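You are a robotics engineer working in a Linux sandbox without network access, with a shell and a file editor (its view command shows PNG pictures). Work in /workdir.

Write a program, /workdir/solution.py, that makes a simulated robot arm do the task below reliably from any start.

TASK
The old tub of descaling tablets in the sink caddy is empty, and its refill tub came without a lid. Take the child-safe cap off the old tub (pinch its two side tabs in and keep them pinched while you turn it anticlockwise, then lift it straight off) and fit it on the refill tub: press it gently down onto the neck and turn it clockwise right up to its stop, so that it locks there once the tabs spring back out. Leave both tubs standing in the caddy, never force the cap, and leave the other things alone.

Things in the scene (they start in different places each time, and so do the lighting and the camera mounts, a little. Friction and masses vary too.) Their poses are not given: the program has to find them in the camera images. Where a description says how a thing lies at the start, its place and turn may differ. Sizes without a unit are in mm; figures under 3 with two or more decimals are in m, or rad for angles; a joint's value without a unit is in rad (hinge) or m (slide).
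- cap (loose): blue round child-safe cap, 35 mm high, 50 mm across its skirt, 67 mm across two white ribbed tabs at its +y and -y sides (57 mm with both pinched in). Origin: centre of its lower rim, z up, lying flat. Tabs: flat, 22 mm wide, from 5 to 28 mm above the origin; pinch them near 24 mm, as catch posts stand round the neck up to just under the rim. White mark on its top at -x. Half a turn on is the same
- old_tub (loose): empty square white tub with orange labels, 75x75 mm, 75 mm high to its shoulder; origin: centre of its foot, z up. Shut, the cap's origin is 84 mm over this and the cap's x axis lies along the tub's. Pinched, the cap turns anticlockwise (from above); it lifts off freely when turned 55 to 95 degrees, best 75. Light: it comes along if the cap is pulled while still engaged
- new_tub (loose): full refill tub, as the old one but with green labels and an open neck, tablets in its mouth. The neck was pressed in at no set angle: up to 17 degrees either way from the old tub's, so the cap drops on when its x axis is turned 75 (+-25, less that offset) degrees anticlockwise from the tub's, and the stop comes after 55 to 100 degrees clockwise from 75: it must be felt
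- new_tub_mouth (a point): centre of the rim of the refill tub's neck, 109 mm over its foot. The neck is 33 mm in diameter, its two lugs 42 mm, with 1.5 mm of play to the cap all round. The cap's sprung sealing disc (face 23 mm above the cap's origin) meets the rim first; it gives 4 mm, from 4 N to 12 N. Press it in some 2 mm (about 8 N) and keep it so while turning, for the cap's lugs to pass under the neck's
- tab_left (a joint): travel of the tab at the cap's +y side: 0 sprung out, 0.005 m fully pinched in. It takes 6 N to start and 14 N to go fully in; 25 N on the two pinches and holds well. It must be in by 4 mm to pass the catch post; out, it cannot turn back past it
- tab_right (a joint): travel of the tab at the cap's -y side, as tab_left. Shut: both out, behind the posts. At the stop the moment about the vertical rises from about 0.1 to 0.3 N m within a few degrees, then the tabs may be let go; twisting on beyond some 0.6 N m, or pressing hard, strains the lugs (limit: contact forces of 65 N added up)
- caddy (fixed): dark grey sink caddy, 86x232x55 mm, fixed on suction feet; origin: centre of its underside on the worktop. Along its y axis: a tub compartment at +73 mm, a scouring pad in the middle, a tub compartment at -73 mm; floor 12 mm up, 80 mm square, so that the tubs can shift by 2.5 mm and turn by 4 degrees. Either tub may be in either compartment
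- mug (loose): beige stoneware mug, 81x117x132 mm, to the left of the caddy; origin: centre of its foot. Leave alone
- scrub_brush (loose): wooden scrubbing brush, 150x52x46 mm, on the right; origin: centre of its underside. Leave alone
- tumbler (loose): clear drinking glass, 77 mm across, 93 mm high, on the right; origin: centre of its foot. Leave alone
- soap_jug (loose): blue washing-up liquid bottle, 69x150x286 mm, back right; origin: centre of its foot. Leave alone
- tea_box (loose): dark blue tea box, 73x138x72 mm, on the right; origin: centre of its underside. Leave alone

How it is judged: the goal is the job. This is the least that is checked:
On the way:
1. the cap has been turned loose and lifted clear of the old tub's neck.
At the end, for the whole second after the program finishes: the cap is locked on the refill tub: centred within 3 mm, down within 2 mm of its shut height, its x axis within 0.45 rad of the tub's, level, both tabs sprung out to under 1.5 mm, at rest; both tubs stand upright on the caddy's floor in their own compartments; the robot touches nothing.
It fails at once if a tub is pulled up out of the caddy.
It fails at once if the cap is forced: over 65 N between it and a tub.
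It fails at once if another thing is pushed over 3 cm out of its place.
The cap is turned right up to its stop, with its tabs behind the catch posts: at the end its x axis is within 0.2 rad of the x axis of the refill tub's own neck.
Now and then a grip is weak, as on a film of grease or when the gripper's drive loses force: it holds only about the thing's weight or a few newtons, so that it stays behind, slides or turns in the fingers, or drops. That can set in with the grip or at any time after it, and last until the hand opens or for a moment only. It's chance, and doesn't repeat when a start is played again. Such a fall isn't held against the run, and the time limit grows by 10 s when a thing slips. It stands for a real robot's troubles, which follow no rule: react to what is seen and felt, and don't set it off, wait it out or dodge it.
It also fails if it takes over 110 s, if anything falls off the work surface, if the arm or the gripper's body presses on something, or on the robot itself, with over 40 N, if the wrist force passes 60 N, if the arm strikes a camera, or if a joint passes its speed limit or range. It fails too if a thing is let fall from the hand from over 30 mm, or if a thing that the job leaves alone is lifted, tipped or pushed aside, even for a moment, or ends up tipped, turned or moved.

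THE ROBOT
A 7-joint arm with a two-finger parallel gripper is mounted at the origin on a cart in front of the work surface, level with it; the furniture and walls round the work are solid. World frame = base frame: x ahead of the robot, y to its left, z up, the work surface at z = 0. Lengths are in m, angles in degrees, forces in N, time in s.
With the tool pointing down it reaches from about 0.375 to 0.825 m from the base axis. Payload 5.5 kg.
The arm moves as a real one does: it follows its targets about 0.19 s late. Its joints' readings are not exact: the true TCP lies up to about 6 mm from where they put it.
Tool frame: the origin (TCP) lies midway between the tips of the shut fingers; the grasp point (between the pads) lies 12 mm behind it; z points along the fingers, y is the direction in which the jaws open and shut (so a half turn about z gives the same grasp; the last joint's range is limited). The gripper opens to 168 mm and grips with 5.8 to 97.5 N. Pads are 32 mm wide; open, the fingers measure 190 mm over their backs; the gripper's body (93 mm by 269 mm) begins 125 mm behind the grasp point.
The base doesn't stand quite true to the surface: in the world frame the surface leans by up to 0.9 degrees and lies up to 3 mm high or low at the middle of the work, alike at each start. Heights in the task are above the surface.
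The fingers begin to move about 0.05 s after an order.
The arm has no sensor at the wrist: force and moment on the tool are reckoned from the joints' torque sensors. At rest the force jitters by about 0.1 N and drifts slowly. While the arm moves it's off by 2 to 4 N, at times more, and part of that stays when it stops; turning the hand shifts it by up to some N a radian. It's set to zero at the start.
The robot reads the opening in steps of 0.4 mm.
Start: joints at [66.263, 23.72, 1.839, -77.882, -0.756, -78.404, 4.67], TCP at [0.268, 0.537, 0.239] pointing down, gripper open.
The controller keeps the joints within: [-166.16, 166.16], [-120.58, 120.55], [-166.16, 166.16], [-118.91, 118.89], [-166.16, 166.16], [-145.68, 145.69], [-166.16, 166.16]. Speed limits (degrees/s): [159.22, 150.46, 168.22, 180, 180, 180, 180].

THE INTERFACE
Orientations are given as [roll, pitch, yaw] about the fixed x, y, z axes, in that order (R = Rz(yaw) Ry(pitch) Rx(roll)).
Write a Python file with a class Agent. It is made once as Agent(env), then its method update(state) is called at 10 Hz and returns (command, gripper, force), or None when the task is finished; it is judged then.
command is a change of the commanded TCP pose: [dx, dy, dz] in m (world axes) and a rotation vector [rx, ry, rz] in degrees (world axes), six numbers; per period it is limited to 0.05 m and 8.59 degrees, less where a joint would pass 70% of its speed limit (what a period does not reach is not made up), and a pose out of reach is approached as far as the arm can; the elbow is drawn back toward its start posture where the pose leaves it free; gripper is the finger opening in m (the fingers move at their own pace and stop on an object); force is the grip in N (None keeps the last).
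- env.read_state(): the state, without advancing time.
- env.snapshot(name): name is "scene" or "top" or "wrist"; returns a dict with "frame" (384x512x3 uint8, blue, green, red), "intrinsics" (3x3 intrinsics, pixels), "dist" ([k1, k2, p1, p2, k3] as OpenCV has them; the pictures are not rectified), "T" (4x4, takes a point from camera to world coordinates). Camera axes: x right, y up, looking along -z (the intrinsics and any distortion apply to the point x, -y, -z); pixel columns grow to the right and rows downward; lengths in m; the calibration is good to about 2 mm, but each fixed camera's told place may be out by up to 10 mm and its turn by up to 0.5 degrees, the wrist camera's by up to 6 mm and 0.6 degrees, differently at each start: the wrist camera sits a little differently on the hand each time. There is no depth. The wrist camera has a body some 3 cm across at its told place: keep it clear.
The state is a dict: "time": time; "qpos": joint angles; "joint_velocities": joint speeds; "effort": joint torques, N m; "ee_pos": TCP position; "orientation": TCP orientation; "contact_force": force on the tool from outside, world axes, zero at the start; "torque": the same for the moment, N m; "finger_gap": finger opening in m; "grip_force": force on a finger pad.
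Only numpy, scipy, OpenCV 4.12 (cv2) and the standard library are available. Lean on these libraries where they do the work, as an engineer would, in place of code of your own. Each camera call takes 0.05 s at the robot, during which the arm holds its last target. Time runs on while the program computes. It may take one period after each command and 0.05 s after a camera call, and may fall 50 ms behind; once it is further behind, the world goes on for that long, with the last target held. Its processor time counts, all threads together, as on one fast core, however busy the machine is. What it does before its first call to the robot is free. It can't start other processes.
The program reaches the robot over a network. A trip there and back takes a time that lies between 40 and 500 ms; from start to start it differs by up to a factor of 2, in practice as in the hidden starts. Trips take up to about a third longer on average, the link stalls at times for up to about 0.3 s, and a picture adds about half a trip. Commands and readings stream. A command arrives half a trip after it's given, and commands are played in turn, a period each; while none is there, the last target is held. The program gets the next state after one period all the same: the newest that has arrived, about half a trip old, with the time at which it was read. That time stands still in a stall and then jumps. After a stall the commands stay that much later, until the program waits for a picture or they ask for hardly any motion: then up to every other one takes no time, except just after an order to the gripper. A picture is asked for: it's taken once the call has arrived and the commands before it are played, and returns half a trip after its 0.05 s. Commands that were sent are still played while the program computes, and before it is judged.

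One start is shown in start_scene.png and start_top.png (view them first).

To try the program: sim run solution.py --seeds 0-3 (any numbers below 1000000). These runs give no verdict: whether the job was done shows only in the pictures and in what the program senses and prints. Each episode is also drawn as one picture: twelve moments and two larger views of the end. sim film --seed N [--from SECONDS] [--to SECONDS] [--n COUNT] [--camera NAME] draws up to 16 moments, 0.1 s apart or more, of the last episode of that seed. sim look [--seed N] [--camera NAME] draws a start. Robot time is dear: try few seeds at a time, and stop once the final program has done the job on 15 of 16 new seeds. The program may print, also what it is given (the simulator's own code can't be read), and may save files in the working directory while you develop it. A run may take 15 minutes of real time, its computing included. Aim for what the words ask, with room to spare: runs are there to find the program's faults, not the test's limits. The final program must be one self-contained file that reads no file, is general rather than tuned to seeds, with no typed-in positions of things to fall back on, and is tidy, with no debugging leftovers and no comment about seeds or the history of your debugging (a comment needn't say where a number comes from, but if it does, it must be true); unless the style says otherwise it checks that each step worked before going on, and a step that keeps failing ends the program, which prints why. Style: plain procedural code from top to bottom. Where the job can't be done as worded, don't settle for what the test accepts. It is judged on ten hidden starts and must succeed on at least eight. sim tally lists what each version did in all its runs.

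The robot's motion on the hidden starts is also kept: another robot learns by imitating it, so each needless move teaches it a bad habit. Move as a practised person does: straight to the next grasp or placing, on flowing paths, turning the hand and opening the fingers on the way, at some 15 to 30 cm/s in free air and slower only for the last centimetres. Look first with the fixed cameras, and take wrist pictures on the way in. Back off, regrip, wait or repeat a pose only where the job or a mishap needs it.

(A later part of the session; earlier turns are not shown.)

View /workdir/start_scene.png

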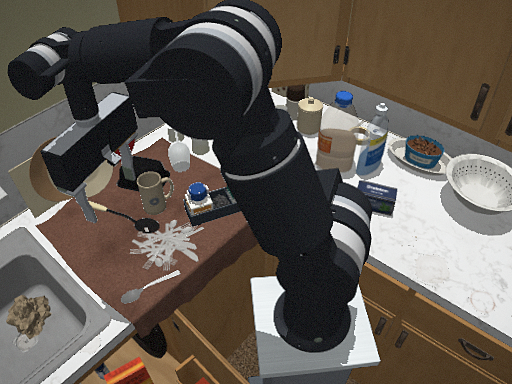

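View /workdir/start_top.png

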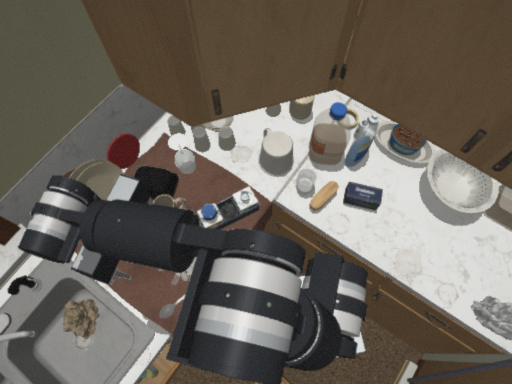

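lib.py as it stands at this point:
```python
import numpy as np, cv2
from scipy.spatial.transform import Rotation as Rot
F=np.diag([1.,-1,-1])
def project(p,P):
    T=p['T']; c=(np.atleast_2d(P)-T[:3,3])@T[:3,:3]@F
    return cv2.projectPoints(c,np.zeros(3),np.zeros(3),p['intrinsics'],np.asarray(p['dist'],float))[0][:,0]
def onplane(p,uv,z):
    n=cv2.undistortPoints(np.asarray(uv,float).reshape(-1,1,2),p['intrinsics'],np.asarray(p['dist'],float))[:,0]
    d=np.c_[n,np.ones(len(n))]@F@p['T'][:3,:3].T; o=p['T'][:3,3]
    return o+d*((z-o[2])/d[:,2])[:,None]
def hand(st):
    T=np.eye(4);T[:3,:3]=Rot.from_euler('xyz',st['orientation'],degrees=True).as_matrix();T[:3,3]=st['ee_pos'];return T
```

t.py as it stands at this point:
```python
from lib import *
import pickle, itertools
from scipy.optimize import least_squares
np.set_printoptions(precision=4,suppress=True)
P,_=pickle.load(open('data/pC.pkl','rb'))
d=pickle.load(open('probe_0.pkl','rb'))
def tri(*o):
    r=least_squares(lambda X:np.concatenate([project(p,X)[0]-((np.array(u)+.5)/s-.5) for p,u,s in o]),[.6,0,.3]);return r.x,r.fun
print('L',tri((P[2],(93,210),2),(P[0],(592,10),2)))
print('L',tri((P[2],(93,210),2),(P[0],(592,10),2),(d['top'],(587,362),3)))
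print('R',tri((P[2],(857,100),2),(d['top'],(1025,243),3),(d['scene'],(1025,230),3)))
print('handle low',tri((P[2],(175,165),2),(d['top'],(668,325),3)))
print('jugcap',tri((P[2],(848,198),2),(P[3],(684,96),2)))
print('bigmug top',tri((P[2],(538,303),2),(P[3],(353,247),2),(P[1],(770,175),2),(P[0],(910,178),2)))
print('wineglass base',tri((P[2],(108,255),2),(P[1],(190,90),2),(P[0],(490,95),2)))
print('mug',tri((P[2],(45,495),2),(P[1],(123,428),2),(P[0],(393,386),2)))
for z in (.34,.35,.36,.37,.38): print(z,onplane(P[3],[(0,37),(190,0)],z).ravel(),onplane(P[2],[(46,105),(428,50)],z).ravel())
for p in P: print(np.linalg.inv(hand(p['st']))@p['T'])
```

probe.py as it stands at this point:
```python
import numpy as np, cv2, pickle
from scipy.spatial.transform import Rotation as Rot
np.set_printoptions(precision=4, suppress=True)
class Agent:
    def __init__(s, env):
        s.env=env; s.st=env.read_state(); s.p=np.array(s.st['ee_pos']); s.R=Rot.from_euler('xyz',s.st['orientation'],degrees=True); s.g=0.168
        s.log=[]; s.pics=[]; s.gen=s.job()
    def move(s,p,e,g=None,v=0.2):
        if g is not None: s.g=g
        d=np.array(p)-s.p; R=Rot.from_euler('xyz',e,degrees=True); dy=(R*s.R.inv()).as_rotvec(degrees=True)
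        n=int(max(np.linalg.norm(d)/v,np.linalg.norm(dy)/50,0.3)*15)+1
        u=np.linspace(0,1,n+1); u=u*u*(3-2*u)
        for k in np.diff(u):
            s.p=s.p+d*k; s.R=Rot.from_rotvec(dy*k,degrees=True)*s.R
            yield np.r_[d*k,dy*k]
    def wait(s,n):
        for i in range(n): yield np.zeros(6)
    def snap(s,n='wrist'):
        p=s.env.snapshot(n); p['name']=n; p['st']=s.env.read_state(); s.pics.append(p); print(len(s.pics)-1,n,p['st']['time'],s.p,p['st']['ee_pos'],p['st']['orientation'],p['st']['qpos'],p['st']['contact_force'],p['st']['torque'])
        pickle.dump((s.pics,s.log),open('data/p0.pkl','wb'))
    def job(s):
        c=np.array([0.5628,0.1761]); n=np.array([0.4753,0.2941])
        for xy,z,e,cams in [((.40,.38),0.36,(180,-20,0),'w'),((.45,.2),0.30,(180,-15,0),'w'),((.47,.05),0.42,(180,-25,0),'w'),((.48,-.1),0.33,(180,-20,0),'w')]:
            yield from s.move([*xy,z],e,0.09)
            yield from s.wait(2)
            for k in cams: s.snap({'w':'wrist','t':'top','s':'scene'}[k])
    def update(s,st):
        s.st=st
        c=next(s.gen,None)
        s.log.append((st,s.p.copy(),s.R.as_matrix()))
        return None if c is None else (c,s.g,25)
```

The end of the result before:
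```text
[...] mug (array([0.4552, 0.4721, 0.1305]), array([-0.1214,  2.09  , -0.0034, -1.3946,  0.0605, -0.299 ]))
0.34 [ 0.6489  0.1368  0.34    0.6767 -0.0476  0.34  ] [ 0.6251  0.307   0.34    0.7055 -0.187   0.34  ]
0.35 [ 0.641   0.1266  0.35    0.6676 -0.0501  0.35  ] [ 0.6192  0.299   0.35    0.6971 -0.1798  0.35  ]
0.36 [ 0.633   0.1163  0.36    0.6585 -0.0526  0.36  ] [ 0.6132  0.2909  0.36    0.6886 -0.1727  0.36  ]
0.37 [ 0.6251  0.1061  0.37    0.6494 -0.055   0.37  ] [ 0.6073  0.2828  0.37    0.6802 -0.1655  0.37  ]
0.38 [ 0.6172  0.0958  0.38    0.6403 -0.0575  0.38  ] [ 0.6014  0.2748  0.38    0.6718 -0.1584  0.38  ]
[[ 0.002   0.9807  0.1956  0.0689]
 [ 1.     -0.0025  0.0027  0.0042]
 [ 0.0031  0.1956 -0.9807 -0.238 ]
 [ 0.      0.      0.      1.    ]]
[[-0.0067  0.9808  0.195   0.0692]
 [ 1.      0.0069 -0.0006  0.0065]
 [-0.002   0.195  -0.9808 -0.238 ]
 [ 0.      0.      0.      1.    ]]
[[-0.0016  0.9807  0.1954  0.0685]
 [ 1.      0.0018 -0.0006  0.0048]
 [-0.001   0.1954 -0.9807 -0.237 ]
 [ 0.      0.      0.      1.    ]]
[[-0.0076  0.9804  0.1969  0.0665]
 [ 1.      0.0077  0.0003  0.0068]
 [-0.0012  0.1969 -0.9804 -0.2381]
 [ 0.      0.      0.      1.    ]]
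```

```bash
cd /workdir; cat > t.py <<'E'
from lib import *
import pickle
np.set_printoptions(precision=3,suppress=True)
d=pickle.load(open('probe_0.pkl','rb'));ref=d['top']
sift=cv2.SIFT_create(contrastThreshold=0.01)
m=np.zeros((384,512),np.uint8);m[95:330,:]=255; m[170:,20:385]=0
k0,d0=sift.detectAndCompute(ref['frame'],m)
out=[]
for s in range(36):
    im=cv2.imread('looks/top_%d.png'%s);k,de=sift.detectAndCompute(im,None)
    mm=[a for a,b in cv2.BFMatcher().knnMatch(d0,de,2) if a.distance<.75*b.distance]
    H,inl=cv2.estimateAffine2D(np.float32([k[a.trainIdx].pt for a in mm]),np.float32([k0[a.queryIdx].pt for a in mm]),ransacReprojThreshold=1.5)
    w=cv2.warpAffine(im,H,(512,384)).astype(np.float32)
    b=(w[...,0]-w[...,2]>35)&(w[...,0]>1.3*w[...,1]);b[:130]=0;b[:,290:]=0;b[:,:170]=0
    yy,xx=np.nonzero(b);c=onplane(ref,[(xx.mean(),yy.mean())],.124)[0]
    t=cv2.GaussianBlur(w[...,0]-w[...,2],(0,0),1.5);best=(-9,0)
    for a in np.r_[-100:0:.5,80:180:.5]:
        n=c+[.146*np.cos(np.radians(a)),.146*np.sin(np.radians(a)),-.006];u=project(ref,n)[0]
        v=cv2.getRectSubPix(t,(1,1),tuple(u))[0,0]*(cv2.getRectSubPix(w[...,1].copy(),(1,1),tuple(u))[0,0]>110)
        if v>best[0]:best=(v,a,n)
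    n=best[2];far,near=(c,n) if best[1]>0 else (n,c)
    th=best[1] if best[1]<0 else best[1]-180
    cl=lambda p:.6754-.983*p[0]-.185*p[1]
    print(s,'capfar' if best[1]>0 else 'capnear',far[:2],near[:2],(far+near)[:2]/2,th,'clear far %.3f near %.3f'%(cl(far),cl(near)))
    out.append((s,best[1]>0,far[:2],near[:2],th))
pickle.dump(out,open('data/dist.pkl','wb'))
for f in 'AB':
  for p in pickle.load(open('data/p%s.pkl'%f,'rb'))[0]:
    if p['name']=='wrist':
        M=np.linalg.inv(hand(p['st']))@p['T'];print(M[:3,3]*1000,Rot.from_matrix(M[:3,:3]).as_euler('xyz',degrees=True),np.abs(p['st']['joint_velocities']).max())
    elif p['name']=='top':print(p['T'][:3,3]*1000)
E
python3 t.py
```

```text
0 capfar [0.564 0.177] [0.483 0.299] [0.524 0.238] -56.5 clear far 0.088 near 0.145
1 capfar [0.538 0.223] [0.415 0.301] [0.476 0.262] -32.5 clear far 0.105 near 0.212
2 capfar [0.57  0.172] [0.518 0.308] [0.544 0.24 ] -69.0 clear far 0.083 near 0.109
3 capfar [0.587 0.159] [0.507 0.281] [0.547 0.22 ] -56.5 clear far 0.068 near 0.125
4 capfar [0.525 0.156] [0.462 0.288] [0.494 0.222] -64.5 clear far 0.130 near 0.168
5 capnear [0.471 0.16 ] [0.367 0.263] [0.419 0.212] -45.0 clear far 0.183 near 0.266
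6 capnear [0.551 0.148] [0.528 0.292] [0.54 0.22] -81.0 clear far 0.106 near 0.102
7 capfar [0.539 0.206] [0.433 0.307] [0.486 0.256] -43.5 clear far 0.107 near 0.193
8 capnear [0.296 0.153] [0.321 0.296] [0.309 0.224] -100.0 clear far 0.356 near 0.305
9 capnear [0.514 0.146] [0.406 0.245] [0.46  0.195] -42.5 clear far 0.143 near 0.231
10 capfar [0.504 0.141] [0.472 0.284] [0.488 0.213] -77.5 clear far 0.154 near 0.158
11 capnear [0.518 0.219] [0.431 0.336] [0.475 0.277] -53.5 clear far 0.125 near 0.189
12 capfar [0.494 0.19 ] [0.387 0.289] [0.44 0.24] -42.5 clear far 0.154 near 0.242
13 capfar [0.508 0.193] [0.424 0.312] [0.466 0.252] -54.5 clear far 0.140 near 0.201
14 capnear [0.602 0.259] [0.507 0.37 ] [0.554 0.314] -49.5 clear far 0.036 near 0.109
15 capnear [0.476 0.179] [0.427 0.317] [0.451 0.248] -70.5 clear far 0.175 near 0.197
16 capfar [0.504 0.208] [0.41 0.32] [0.457 0.264] -50.0 clear far 0.142 near 0.213
17 capnear [0.568 0.167] [0.488 0.289] [0.528 0.228] -57.0 clear far 0.087 near 0.142
18 capnear [0.538 0.239] [0.425 0.331] [0.482 0.285] -39.0 clear far 0.102 near 0.196
19 capnear [0.499 0.212] [0.44  0.345] [0.47  0.278] -66.0 clear far 0.145 near 0.179
20 capnear [0.5  0.16] [0.469 0.303] [0.484 0.232] -78.0 clear far 0.155 near 0.158
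21 capnear [0.475 0.172] [0.384 0.287] [0.429 0.23 ] -51.5 clear far 0.177 near 0.245
22 capnear [0.583 0.155] [0.49  0.267] [0.537 0.211] -50.5 clear far 0.074 near 0.144
23 capfar [0.553 0.259] [0.474 0.382] [0.514 0.321] -57.0 clear far 0.083 near 0.139
24 capnear [0.569 0.03 ] [0.595 0.173] [0.582 0.102] -100.0 clear far 0.110 near 0.059
25 capfar [0.506 0.149] [0.41  0.259] [0.458 0.204] -49.0 clear far 0.151 near 0.224
26 capnear [0.45  0.167] [0.373 0.291] [0.412 0.229] -58.0 clear far 0.202 near 0.255
27 capfar [0.563 0.16 ] [0.533 0.303] [0.548 0.231] -78.5 clear far 0.093 near 0.095
28 capfar [0.511 0.225] [0.418 0.337] [0.464 0.281] -50.5 clear far 0.132 near 0.202
29 capfar [0.472 0.189] [0.373 0.296] [0.422 0.242] -47.0 clear far 0.176 near 0.254
30 capnear [0.416 0.142] [0.345 0.27 ] [0.381 0.206] -61.0 clear far 0.240 near 0.286
31 capnear [0.366 0.092] [0.391 0.236] [0.379 0.164] -100.0 clear far 0.299 near 0.247
32 capnear [0.585 0.259] [0.474 0.353] [0.529 0.306] -40.5 clear far 0.053 near 0.144
33 capfar [0.473 0.191] [0.376 0.3  ] [0.424 0.245] -48.5 clear far 0.175 near 0.250
34 capnear [0.454 0.174] [0.368 0.292] [0.411 0.233] -54.0 clear far 0.197 near 0.260
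35 capnear [0.527 0.223] [0.407 0.307] [0.467 0.265] -35.0 clear far 0.116 near 0.218
[  68.498    6.022 -237.067] [168.677   0.103  90.117] 1.1859667290950995
[  67.923    5.56  -239.496] [168.69   -0.02   90.512] 0.3310425798151871
[ -50.689  235.755 1307.159]
[  69.57     5.654 -237.585] [168.813  -0.043  90.216] 1.2856839726681406
[ -50.689  235.755 1307.159]
[  68.863    4.67  -238.397] [168.639  -0.184  89.993] 0.279684751830924
[ -50.689  235.755 1307.159]
[  71.184    6.484 -238.876] [169.353   1.188  90.02 ] 1.5745482622446785
[ -50.689  235.755 1307.159]
[  68.426    5.613 -238.25 ] [168.908  -0.042  90.382] 0.7404233647130414
[ -50.689  235.755 1307.159]
[  68.831    5.121 -235.812] [168.901   0.249  90.247] 5.424375161988502
[ -50.689  235.755 1307.159]
[  68.78     5.844 -237.531] [168.961   0.19   90.191] 2.4188393172400002
[ -50.689  235.755 1307.159]
```

```bash
cd /workdir; python3 - <<'E'
s=open('probe.py').read()
a=s.index("    def job(s):"); b=s.index("    def update")
s=s[:a]+'''    def job(s):
        n=np.array([.983,.185,0]); t=np.array([-.185,.983,0])
        yield from s.move([.42,.25,.22],(180,0,60),0.0)
        for a,z,roll,d0 in [(0.0,.2,0,.527),(0.0,.11,0,.533),(0.0,.08,0,.533),(0.0,.062,0,.533),(0,.11,20,.58),(.10,.22,0,.49),(.10,.17,0,.5)]:
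            e=(Rot.from_rotvec(-t*roll,degrees=True)*Rot.from_euler('xyz',(180,0,100.66),degrees=True)).as_euler('xyz',degrees=True)
            yield from s.move(n*(d0-.015)+t*a+[0,0,z],e,0.0)
            yield from s.move(n*d0+t*a+[0,0,z],e,0.0)
            yield from s.wait(7)
            f0=s.st['contact_force'].copy(); tr=[]
            for i in range(70):
                s.p=s.p+n*.0005
                yield np.r_[n*.0005,0,0,0]
                f=-(s.st['contact_force']-f0)@n; tr.append((round(s.st['ee_pos']@n*1000,1),round(f,1)))
                if f>6: break
            s.p=s.p-n*.003
            yield np.r_[-n*.003,0,0,0]
            for i in range(6):
                yield np.zeros(6)
                f=-(s.st['contact_force']-f0)@n; tr.append((round(s.st['ee_pos']@n*1000,1),round(f,1)))
            print(a,z,roll,'cmd',s.p@n+.003,np.array(tr[-14:]).tolist(),s.st['qpos'])
            yield from s.move(s.p-n*.02,e)
        pickle.dump((s.pics,s.log),open('data/pD.pkl','wb'))
'''+s[b:]
open('probe.py','w').write(s)
E
sim run probe.py --seeds 23
```

```text
seed 23: stopped at 6.64 s: the arm or the gripper's body pressed on something with over 40 N (gripper body/arm wrist3 on corner_cabinet_c0) (6.64 s)
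  peaks (forces smoothed over 0.04 s; joint_speed as a share of its limit): {'wrist_N': 41.67, 'joint_speed': 0.36}
seed 23 drawn, picture: /workdir/pics/film_6_23.png
1 run
```

```bash
cd /workdir; python3 - <<'E'
s=open('probe.py').read()
s=s.replace("[(0.0,.2,0,.527),(0.0,.11,0,.533),(0.0,.08,0,.533),(0.0,.062,0,.533),(0,.11,20,.58),(.10,.22,0,.49),(.10,.17,0,.5)]","[(0.0,.2,0,.524),(0.0,.11,0,.527),(0.0,.075,0,.529),(0.0,.055,0,.529),(0,.11,20,.575),(.10,.22,0,.484)]")
s=s.replace("n*.0005","n*.0002").replace("range(70)","range(110)").replace("if f>6","if f>4").replace("tr[-14:]","tr[-16:]")
s=s.replace("        return None if c","        if len(s.log)%3==0: pickle.dump((s.pics,s.log),open('data/pD.pkl','wb'))\n        return None if c")
open('probe.py','w').write(s)
E
sim run probe.py --seeds 23
```

```text
seed 23: ran (73.94 s)
  peaks (forces smoothed over 0.04 s; joint_speed as a share of its limit): {'wrist_N': 19.14, 'joint_speed': 0.36}
  printed:
    0.0 0.2 0 cmd 0.5318717003999996 [[529.5, -0.6], [529.5, -0.4], [529.7, -0.4], [530.0, -0.2], [530.2, -0.3], [530.5, -0.6], [530.5, -0.4], [530.7, -0.6], [530.8, 2.0], [530.7, 6.3], [530.4, 12.6], [530.3, 15.9], [530.2, 17.7], [530.3, 17.5], [530.1, 1.9], [529.7, -1.4]] [ 17.8807  18.1714  -3.4208 -91.7252   1.1793 -70.3565 -86.3879]
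    0.0 0.11 0 cmd 0.5324720087999997 [[530.0, 0.1], [530.2, 0.1], [530.4, 0.1], [530.6, 0.1], [530.8, 0.3], [531.0, 0.3], [531.2, 0.3], [531.4, 0.3], [531.5, 2.1], [531.4, 4.5], [531.2, 10.1], [531.1, 12.6], [531.0, 12.5], [531.0, 12.5], [530.9, 1.5], [530.4, -1.3]] [ 18.0362  23.122   -3.6808 -98.5345   1.7583 -58.5934 -86.9199]
    0.0 0.075 0 cmd 0.5512816719999989 [[548.8, 0.9], [549.0, 1.0], [549.2, 1.2], [549.4, 1.3], [549.6, 1.1], [549.8, 1.2], [550.0, 1.3], [550.2, 1.3], [550.4, 1.1], [550.6, 1.0], [551.0, 1.0], [551.2, 1.2], [551.3, 0.9], [551.2, 0.8], [549.6, 0.1], [548.0, -0.5]] [ 17.2629  27.2181  -2.9552 -97.9399   1.7192 -55.1277 -87.0049]
    0.0 0.055 0 cmd 0.5512816719999989 [[548.8, 0.9], [549.0, 0.8], [549.2, 0.9], [549.4, 0.8], [549.6, 0.8], [549.8, 0.8], [550.0, 0.8], [550.1, 0.7], [550.4, 0.8], [550.6, 0.7], [551.0, 0.8], [551.2, 0.8], [551.3, 0.6], [551.2, 0.3], [549.5, -0.5], [547.8, -1.0]] [ 17.3214  28.7139  -3.0461 -98.9357   1.9124 -52.6548 -87.1787]
    0 0.11 20 cmd 0.5973053159999989 [[594.8, -0.1], [595.0, -0.1], [595.2, 0.0], [595.4, -0.2], [595.6, -0.2], [595.8, -0.2], [596.0, -0.2], [596.2, -0.2], [596.4, -0.3], [596.6, -0.2], [597.0, -0.2], [597.2, -0.3], [597.3, -0.5], [597.3, -0.3], [596.3, -1.2], [594.7, -1.1]] [  25.1327   17.9327  -10.7274 -111.7945    3.3182  -30.8277  -87.7215]
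    0.1 0.22 0 cmd 0.5062585419999993 [[503.7, -0.1], [504.0, -0.1], [504.2, 0.2], [504.4, 0.2], [504.5, 0.1], [504.7, 0.3], [505.0, 0.4], [505.2, 0.5], [505.2, 1.7], [505.2, 5.1], [505.0, 10.8], [504.9, 13.6], [504.9, 13.7], [504.9, 13.7], [504.7, 4.7], [504.5, -0.2]] [ 29.3865  15.5798  -3.534  -92.2499   1.0634 -72.3726 -75.0164]
seed 23 drawn, picture: /workdir/pics/film_7_23.png
1 run
```

```bash
cd /workdir; python3 - <<'E'
s=open('probe.py').read()
s=s.replace("[(0.0,.2,0,.524),(0.0,.11,0,.527),(0.0,.075,0,.529),(0.0,.055,0,.529),(0,.11,20,.575),(.10,.22,0,.484)]","[(0.0,.098,0,.528),(0.0,.086,0,.528),(0.0,.075,0,.549),(0,.11,20,.595),(0,.14,20,.592),(0,.14,10,.555)]")
s=s.replace("n*.0002","n*.0003").replace("range(110)","range(90)").replace("tr[-16:]","tr[-10:]").replace("(s.p-n*.02,e)","(s.p-n*.035,e)")
open('probe.py','w').write(s)
E
sim run probe.py --seeds 23
```

```text
seed 23: ran (47.84 s)
  peaks (forces smoothed over 0.04 s; joint_speed as a share of its limit): {'wrist_N': 22.42, 'joint_speed': 0.3}
  printed:
    0.0 0.098 0 cmd 0.5330723171999998 [[531.1, -0.4], [531.3, -0.3], [531.6, -0.1], [531.6, 4.3], [531.3, 11.3], [531.2, 14.8], [531.1, 14.8], [531.1, 14.7], [530.9, 5.3], [530.8, 1.3]] [ 18.3906  24.0998  -4.1687 -99.0572   2.1018 -57.126  -87.1681]
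    0.0 0.086 0 cmd 0.553482802799999 [[551.4, -1.3], [551.7, -1.2], [551.7, 3.8], [551.5, 7.6], [551.1, 15.3], [550.9, 19.2], [550.8, 18.9], [550.8, 19.0], [550.7, 7.6], [550.7, 3.3]] [ 17.1625  26.665   -2.8567 -96.8433   1.6378 -56.7913 -86.8656]
    0.0 0.075 0 cmd 0.5534828027999997 [[551.4, -0.6], [551.7, -0.5], [551.8, 3.1], [551.6, 7.4], [551.3, 14.8], [551.0, 18.8], [550.9, 18.1], [551.0, 18.2], [550.9, 7.3], [550.8, 3.2]] [ 17.1679  27.4321  -2.8686 -97.4461   1.7045 -55.4086 -86.9331]
    0 0.11 20 cmd 0.6130133857999992 [[610.9, 1.0], [611.2, 1.0], [611.4, 2.4], [611.4, 4.3], [611.4, 8.6], [611.4, 10.5], [611.4, 9.4], [611.4, 9.5], [611.4, 8.1], [611.3, 6.0]] [  23.9707   19.3325   -9.8111 -109.5983    3.213   -31.5617  -87.7533]
    0 0.14 20 cmd 0.6022078345999996 [[600.1, 1.1], [600.4, 1.6], [600.5, 3.1], [600.5, 5.3], [600.5, 9.2], [600.6, 10.5], [600.5, 9.8], [600.5, 9.9], [600.5, 8.3], [600.4, 5.9]] [  25.3435   16.1114  -10.9675 -109.0346    2.5948  -35.3794  -87.1575]
    0 0.14 10 cmd 0.5687906669999994 [[566.7, 1.2], [567.0, 1.3], [567.1, 3.5], [567.1, 6.1], [567.0, 11.1], [566.9, 13.3], [566.9, 13.5], [566.9, 13.6], [566.8, 7.9], [566.7, 4.8]] [  21.3306   18.1398   -7.0682 -102.4538    1.9864  -49.7796  -86.9931]
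seed 23 drawn, picture: /workdir/pics/film_8_23.png
1 run
```

```bash
cd /workdir; python3 -c "
import pickle,cv2,numpy as np
P,_=pickle.load(open('data/pA.pkl','rb'))
a=cv2.resize(P[1]['frame'][135:290,110:440],None,fx=6,fy=6,interpolation=cv2.INTER_CUBIC)
b=cv2.resize(P[4]['frame'][135:290,110:440],None,fx=6,fy=6,interpolation=cv2.INTER_CUBIC)
cv2.imwrite('m.png',np.vstack([a,b]))"
```

View /workdir/m.png

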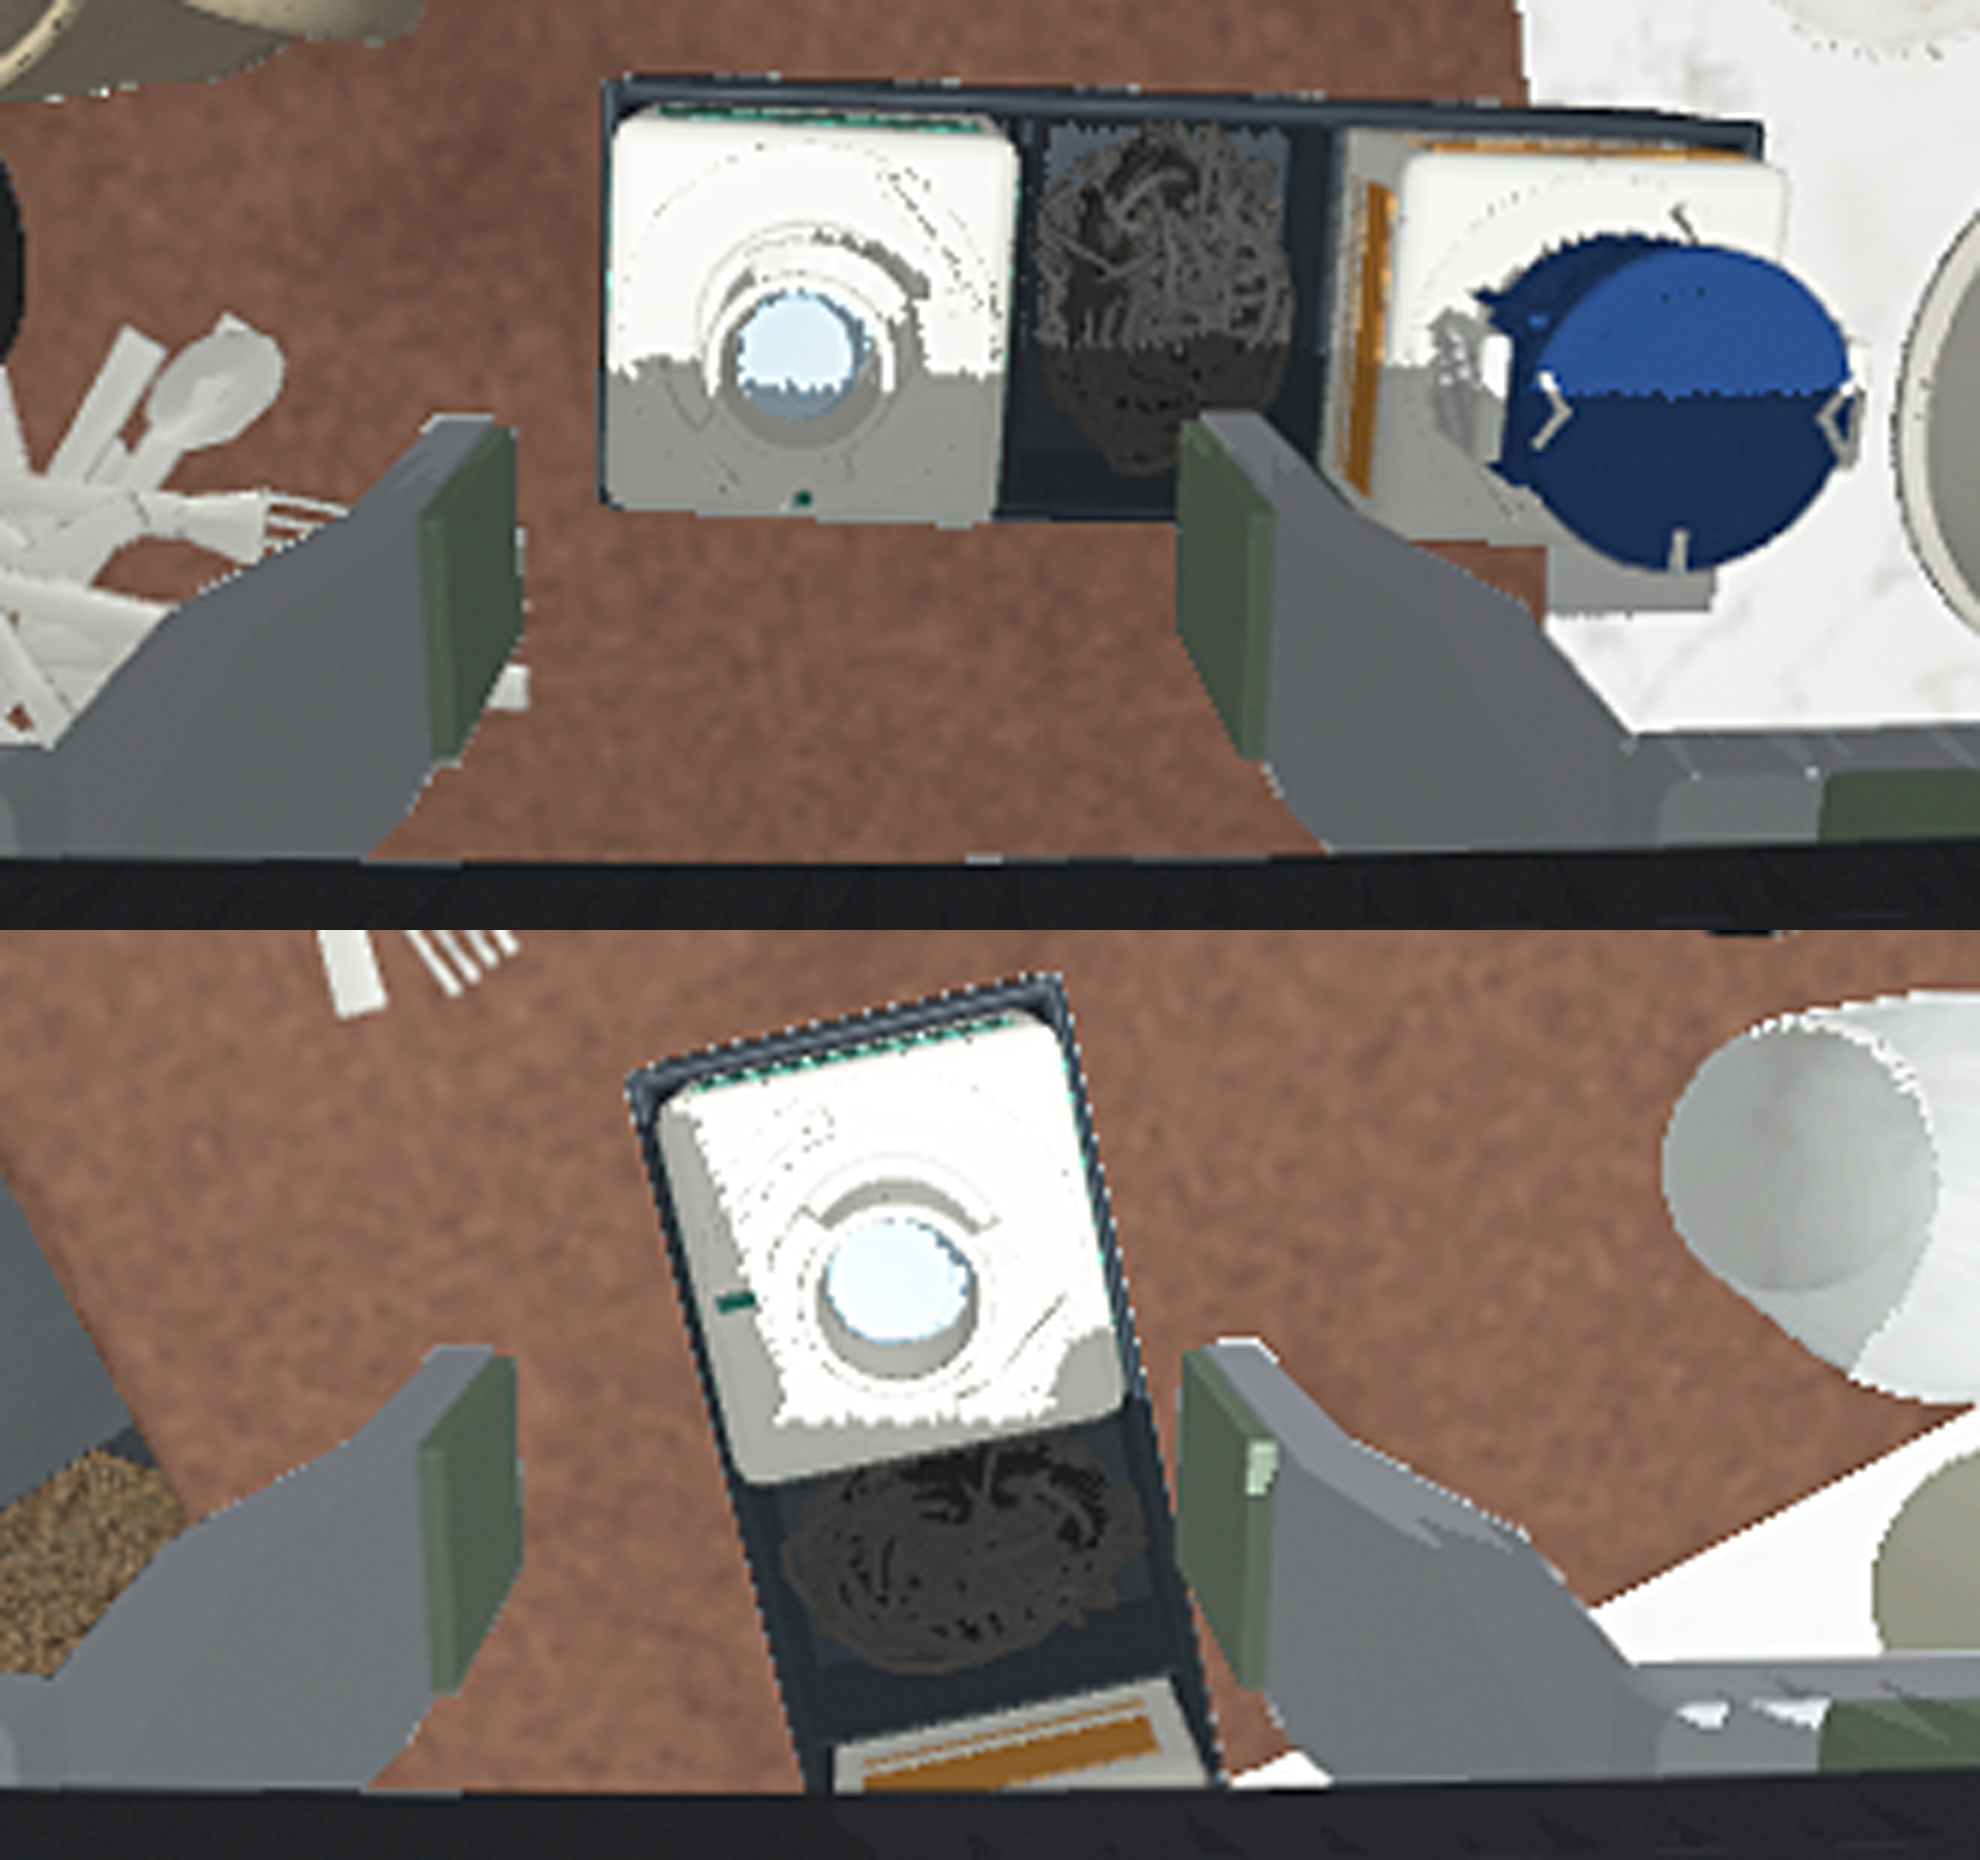

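```bash
cd /workdir; python3 - <<'E'
s=open('probe.py').read()
a=s.index("    def job(s):"); b=s.index("    def update")
s=s[:a]+'''    def job(s):
        for xy,z,e,k in [((.42,.33),.22,(180,0,60),3),((.45,.24),.19,(180,0,35),2),((.48,.17),.17,(180,0,0),1),((.47,.15),.2,(180,0,-45),1),((.45,.2),.22,(192,-8,20),1),((.44,.28),.19,(168,8,45),1),((.44,.27),.17,(180,0,100),2),((.43,.22),.2,(180,0,140),1)]:
            yield from s.move([*xy,z],e,0.09)
            yield from s.wait(4)
            for i in range(k): s.snap()
'''+s[b:]
s=s.replace("        if len(s.log)%3==0: pickle.dump((s.pics,s.log),open('data/pD.pkl','wb'))\n","")
s=s.replace("p['st']['qpos'],p['st']['contact_force'],p['st']['torque'])","1000*(Rot.from_euler('xyz',p['st']['orientation'],degrees=True).inv().apply(p['T'][:3,3]-p['st']['ee_pos'])),(Rot.from_euler('xyz',p['st']['orientation'],degrees=True).inv()*Rot.from_matrix(p['T'][:3,:3])).as_euler('xyz',degrees=True))")
s=s.replace("np.set_printoptions(","np.set_printoptions(linewidth=250,")
open('probe.py','w').write(s)
E
sim run probe.py --seeds 4; cp data/p0.pkl data/pE.pkl;python3 -c "
import pickle,cv2,numpy as np
P,_=pickle.load(open('data/p0.pkl','rb'))
im=[p['frame'] for p in P]; im+=[im[0]*0]*(12-len(im))
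cv2.imwrite('m.png',np.vstack([np.hstack(im[k*4:k*4+4]) for k in range(3)]))"
```

View /workdir/m.png

```text
seed 4: ran (23.95 s)
  peaks (forces smoothed over 0.04 s; joint_speed as a share of its limit): {'wrist_N': 1.59, 'joint_speed': 0.33}
  printed:
    0 wrist 2.8667 [0.42 0.33 0.22] [0.4198 0.3306 0.2205] [-179.9375   -0.086    60.0201] [  68.1001    5.6754 -238.0584] [168.7349   0.0084  90.2663]
    1 wrist 3.525 [0.42 0.33 0.22] [0.4202 0.3302 0.2205] [-179.9996   -0.0576   60.0034] [  68.7816    4.568  -237.8945] [168.7411  -0.0297  90.0647]
    2 wrist 4.1917 [0.42 0.33 0.22] [0.4202 0.3303 0.2205] [179.9966  -0.0601  59.9986] [  68.7572    4.6336 -237.8597] [168.7348  -0.0244  90.0799]
    3 wrist 6.0583 [0.45 0.24 0.19] [0.4497 0.2406 0.19  ] [-179.9319   -0.0093   34.9657] [  68.2406    5.8899 -239.2959] [168.8583   0.0299  90.1736]
    4 wrist 6.7167 [0.45 0.24 0.19] [0.4501 0.2401 0.19  ] [179.9929   0.0042  34.9925] [  68.7566    4.5497 -237.864 ] [168.7362  -0.0313  90.0782]
    5 wrist 8.875 [0.48 0.17 0.17] [0.4796 0.1702 0.1691] [179.9448   0.0932  -0.0271] [  68.5398    5.2927 -239.1584] [168.832   -0.1463  90.1674]
    6 wrist 11.3333 [0.47 0.15 0.2 ] [0.4718 0.1509 0.2016] [-179.8295   -0.12    -45.0039] [  68.1418    5.057  -236.7401] [168.6872   0.0695  90.0168]
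    7 wrist 14.5 [0.45 0.2  0.22] [0.4494 0.2    0.2202] [-168.0079   -8.0205   19.9917] [  68.8294    4.6743 -237.9432] [168.759    0.0153  90.0859]
    8 wrist 16.7667 [0.44 0.28 0.19] [0.441  0.2795 0.1911] [167.8674   7.9137  44.9809] [  68.509     4.3159 -238.5053] [168.8262  -0.2079  90.1563]
    9 wrist 19.5333 [0.44 0.27 0.17] [0.4401 0.2698 0.1707] [-179.9973   -0.0509   99.9631] [  67.5618    4.3449 -237.7542] [168.6865  -0.0822  90.2083]
    10 wrist 20.1917 [0.44 0.27 0.17] [0.4401 0.2702 0.1705] [-179.9981   -0.0573   99.9965] [  68.7152    4.633  -237.9273] [168.7377  -0.0197  90.0836]
    11 wrist 22.45 [0.43 0.22 0.2 ] [0.4301 0.22   0.2003] [-179.9928   -0.0582  139.9738] [  67.5266    5.4389 -237.7574] [168.7148   0.0494  90.2466]
seed 4 drawn, picture: /workdir/pics/film_9_4.png
1 run
```

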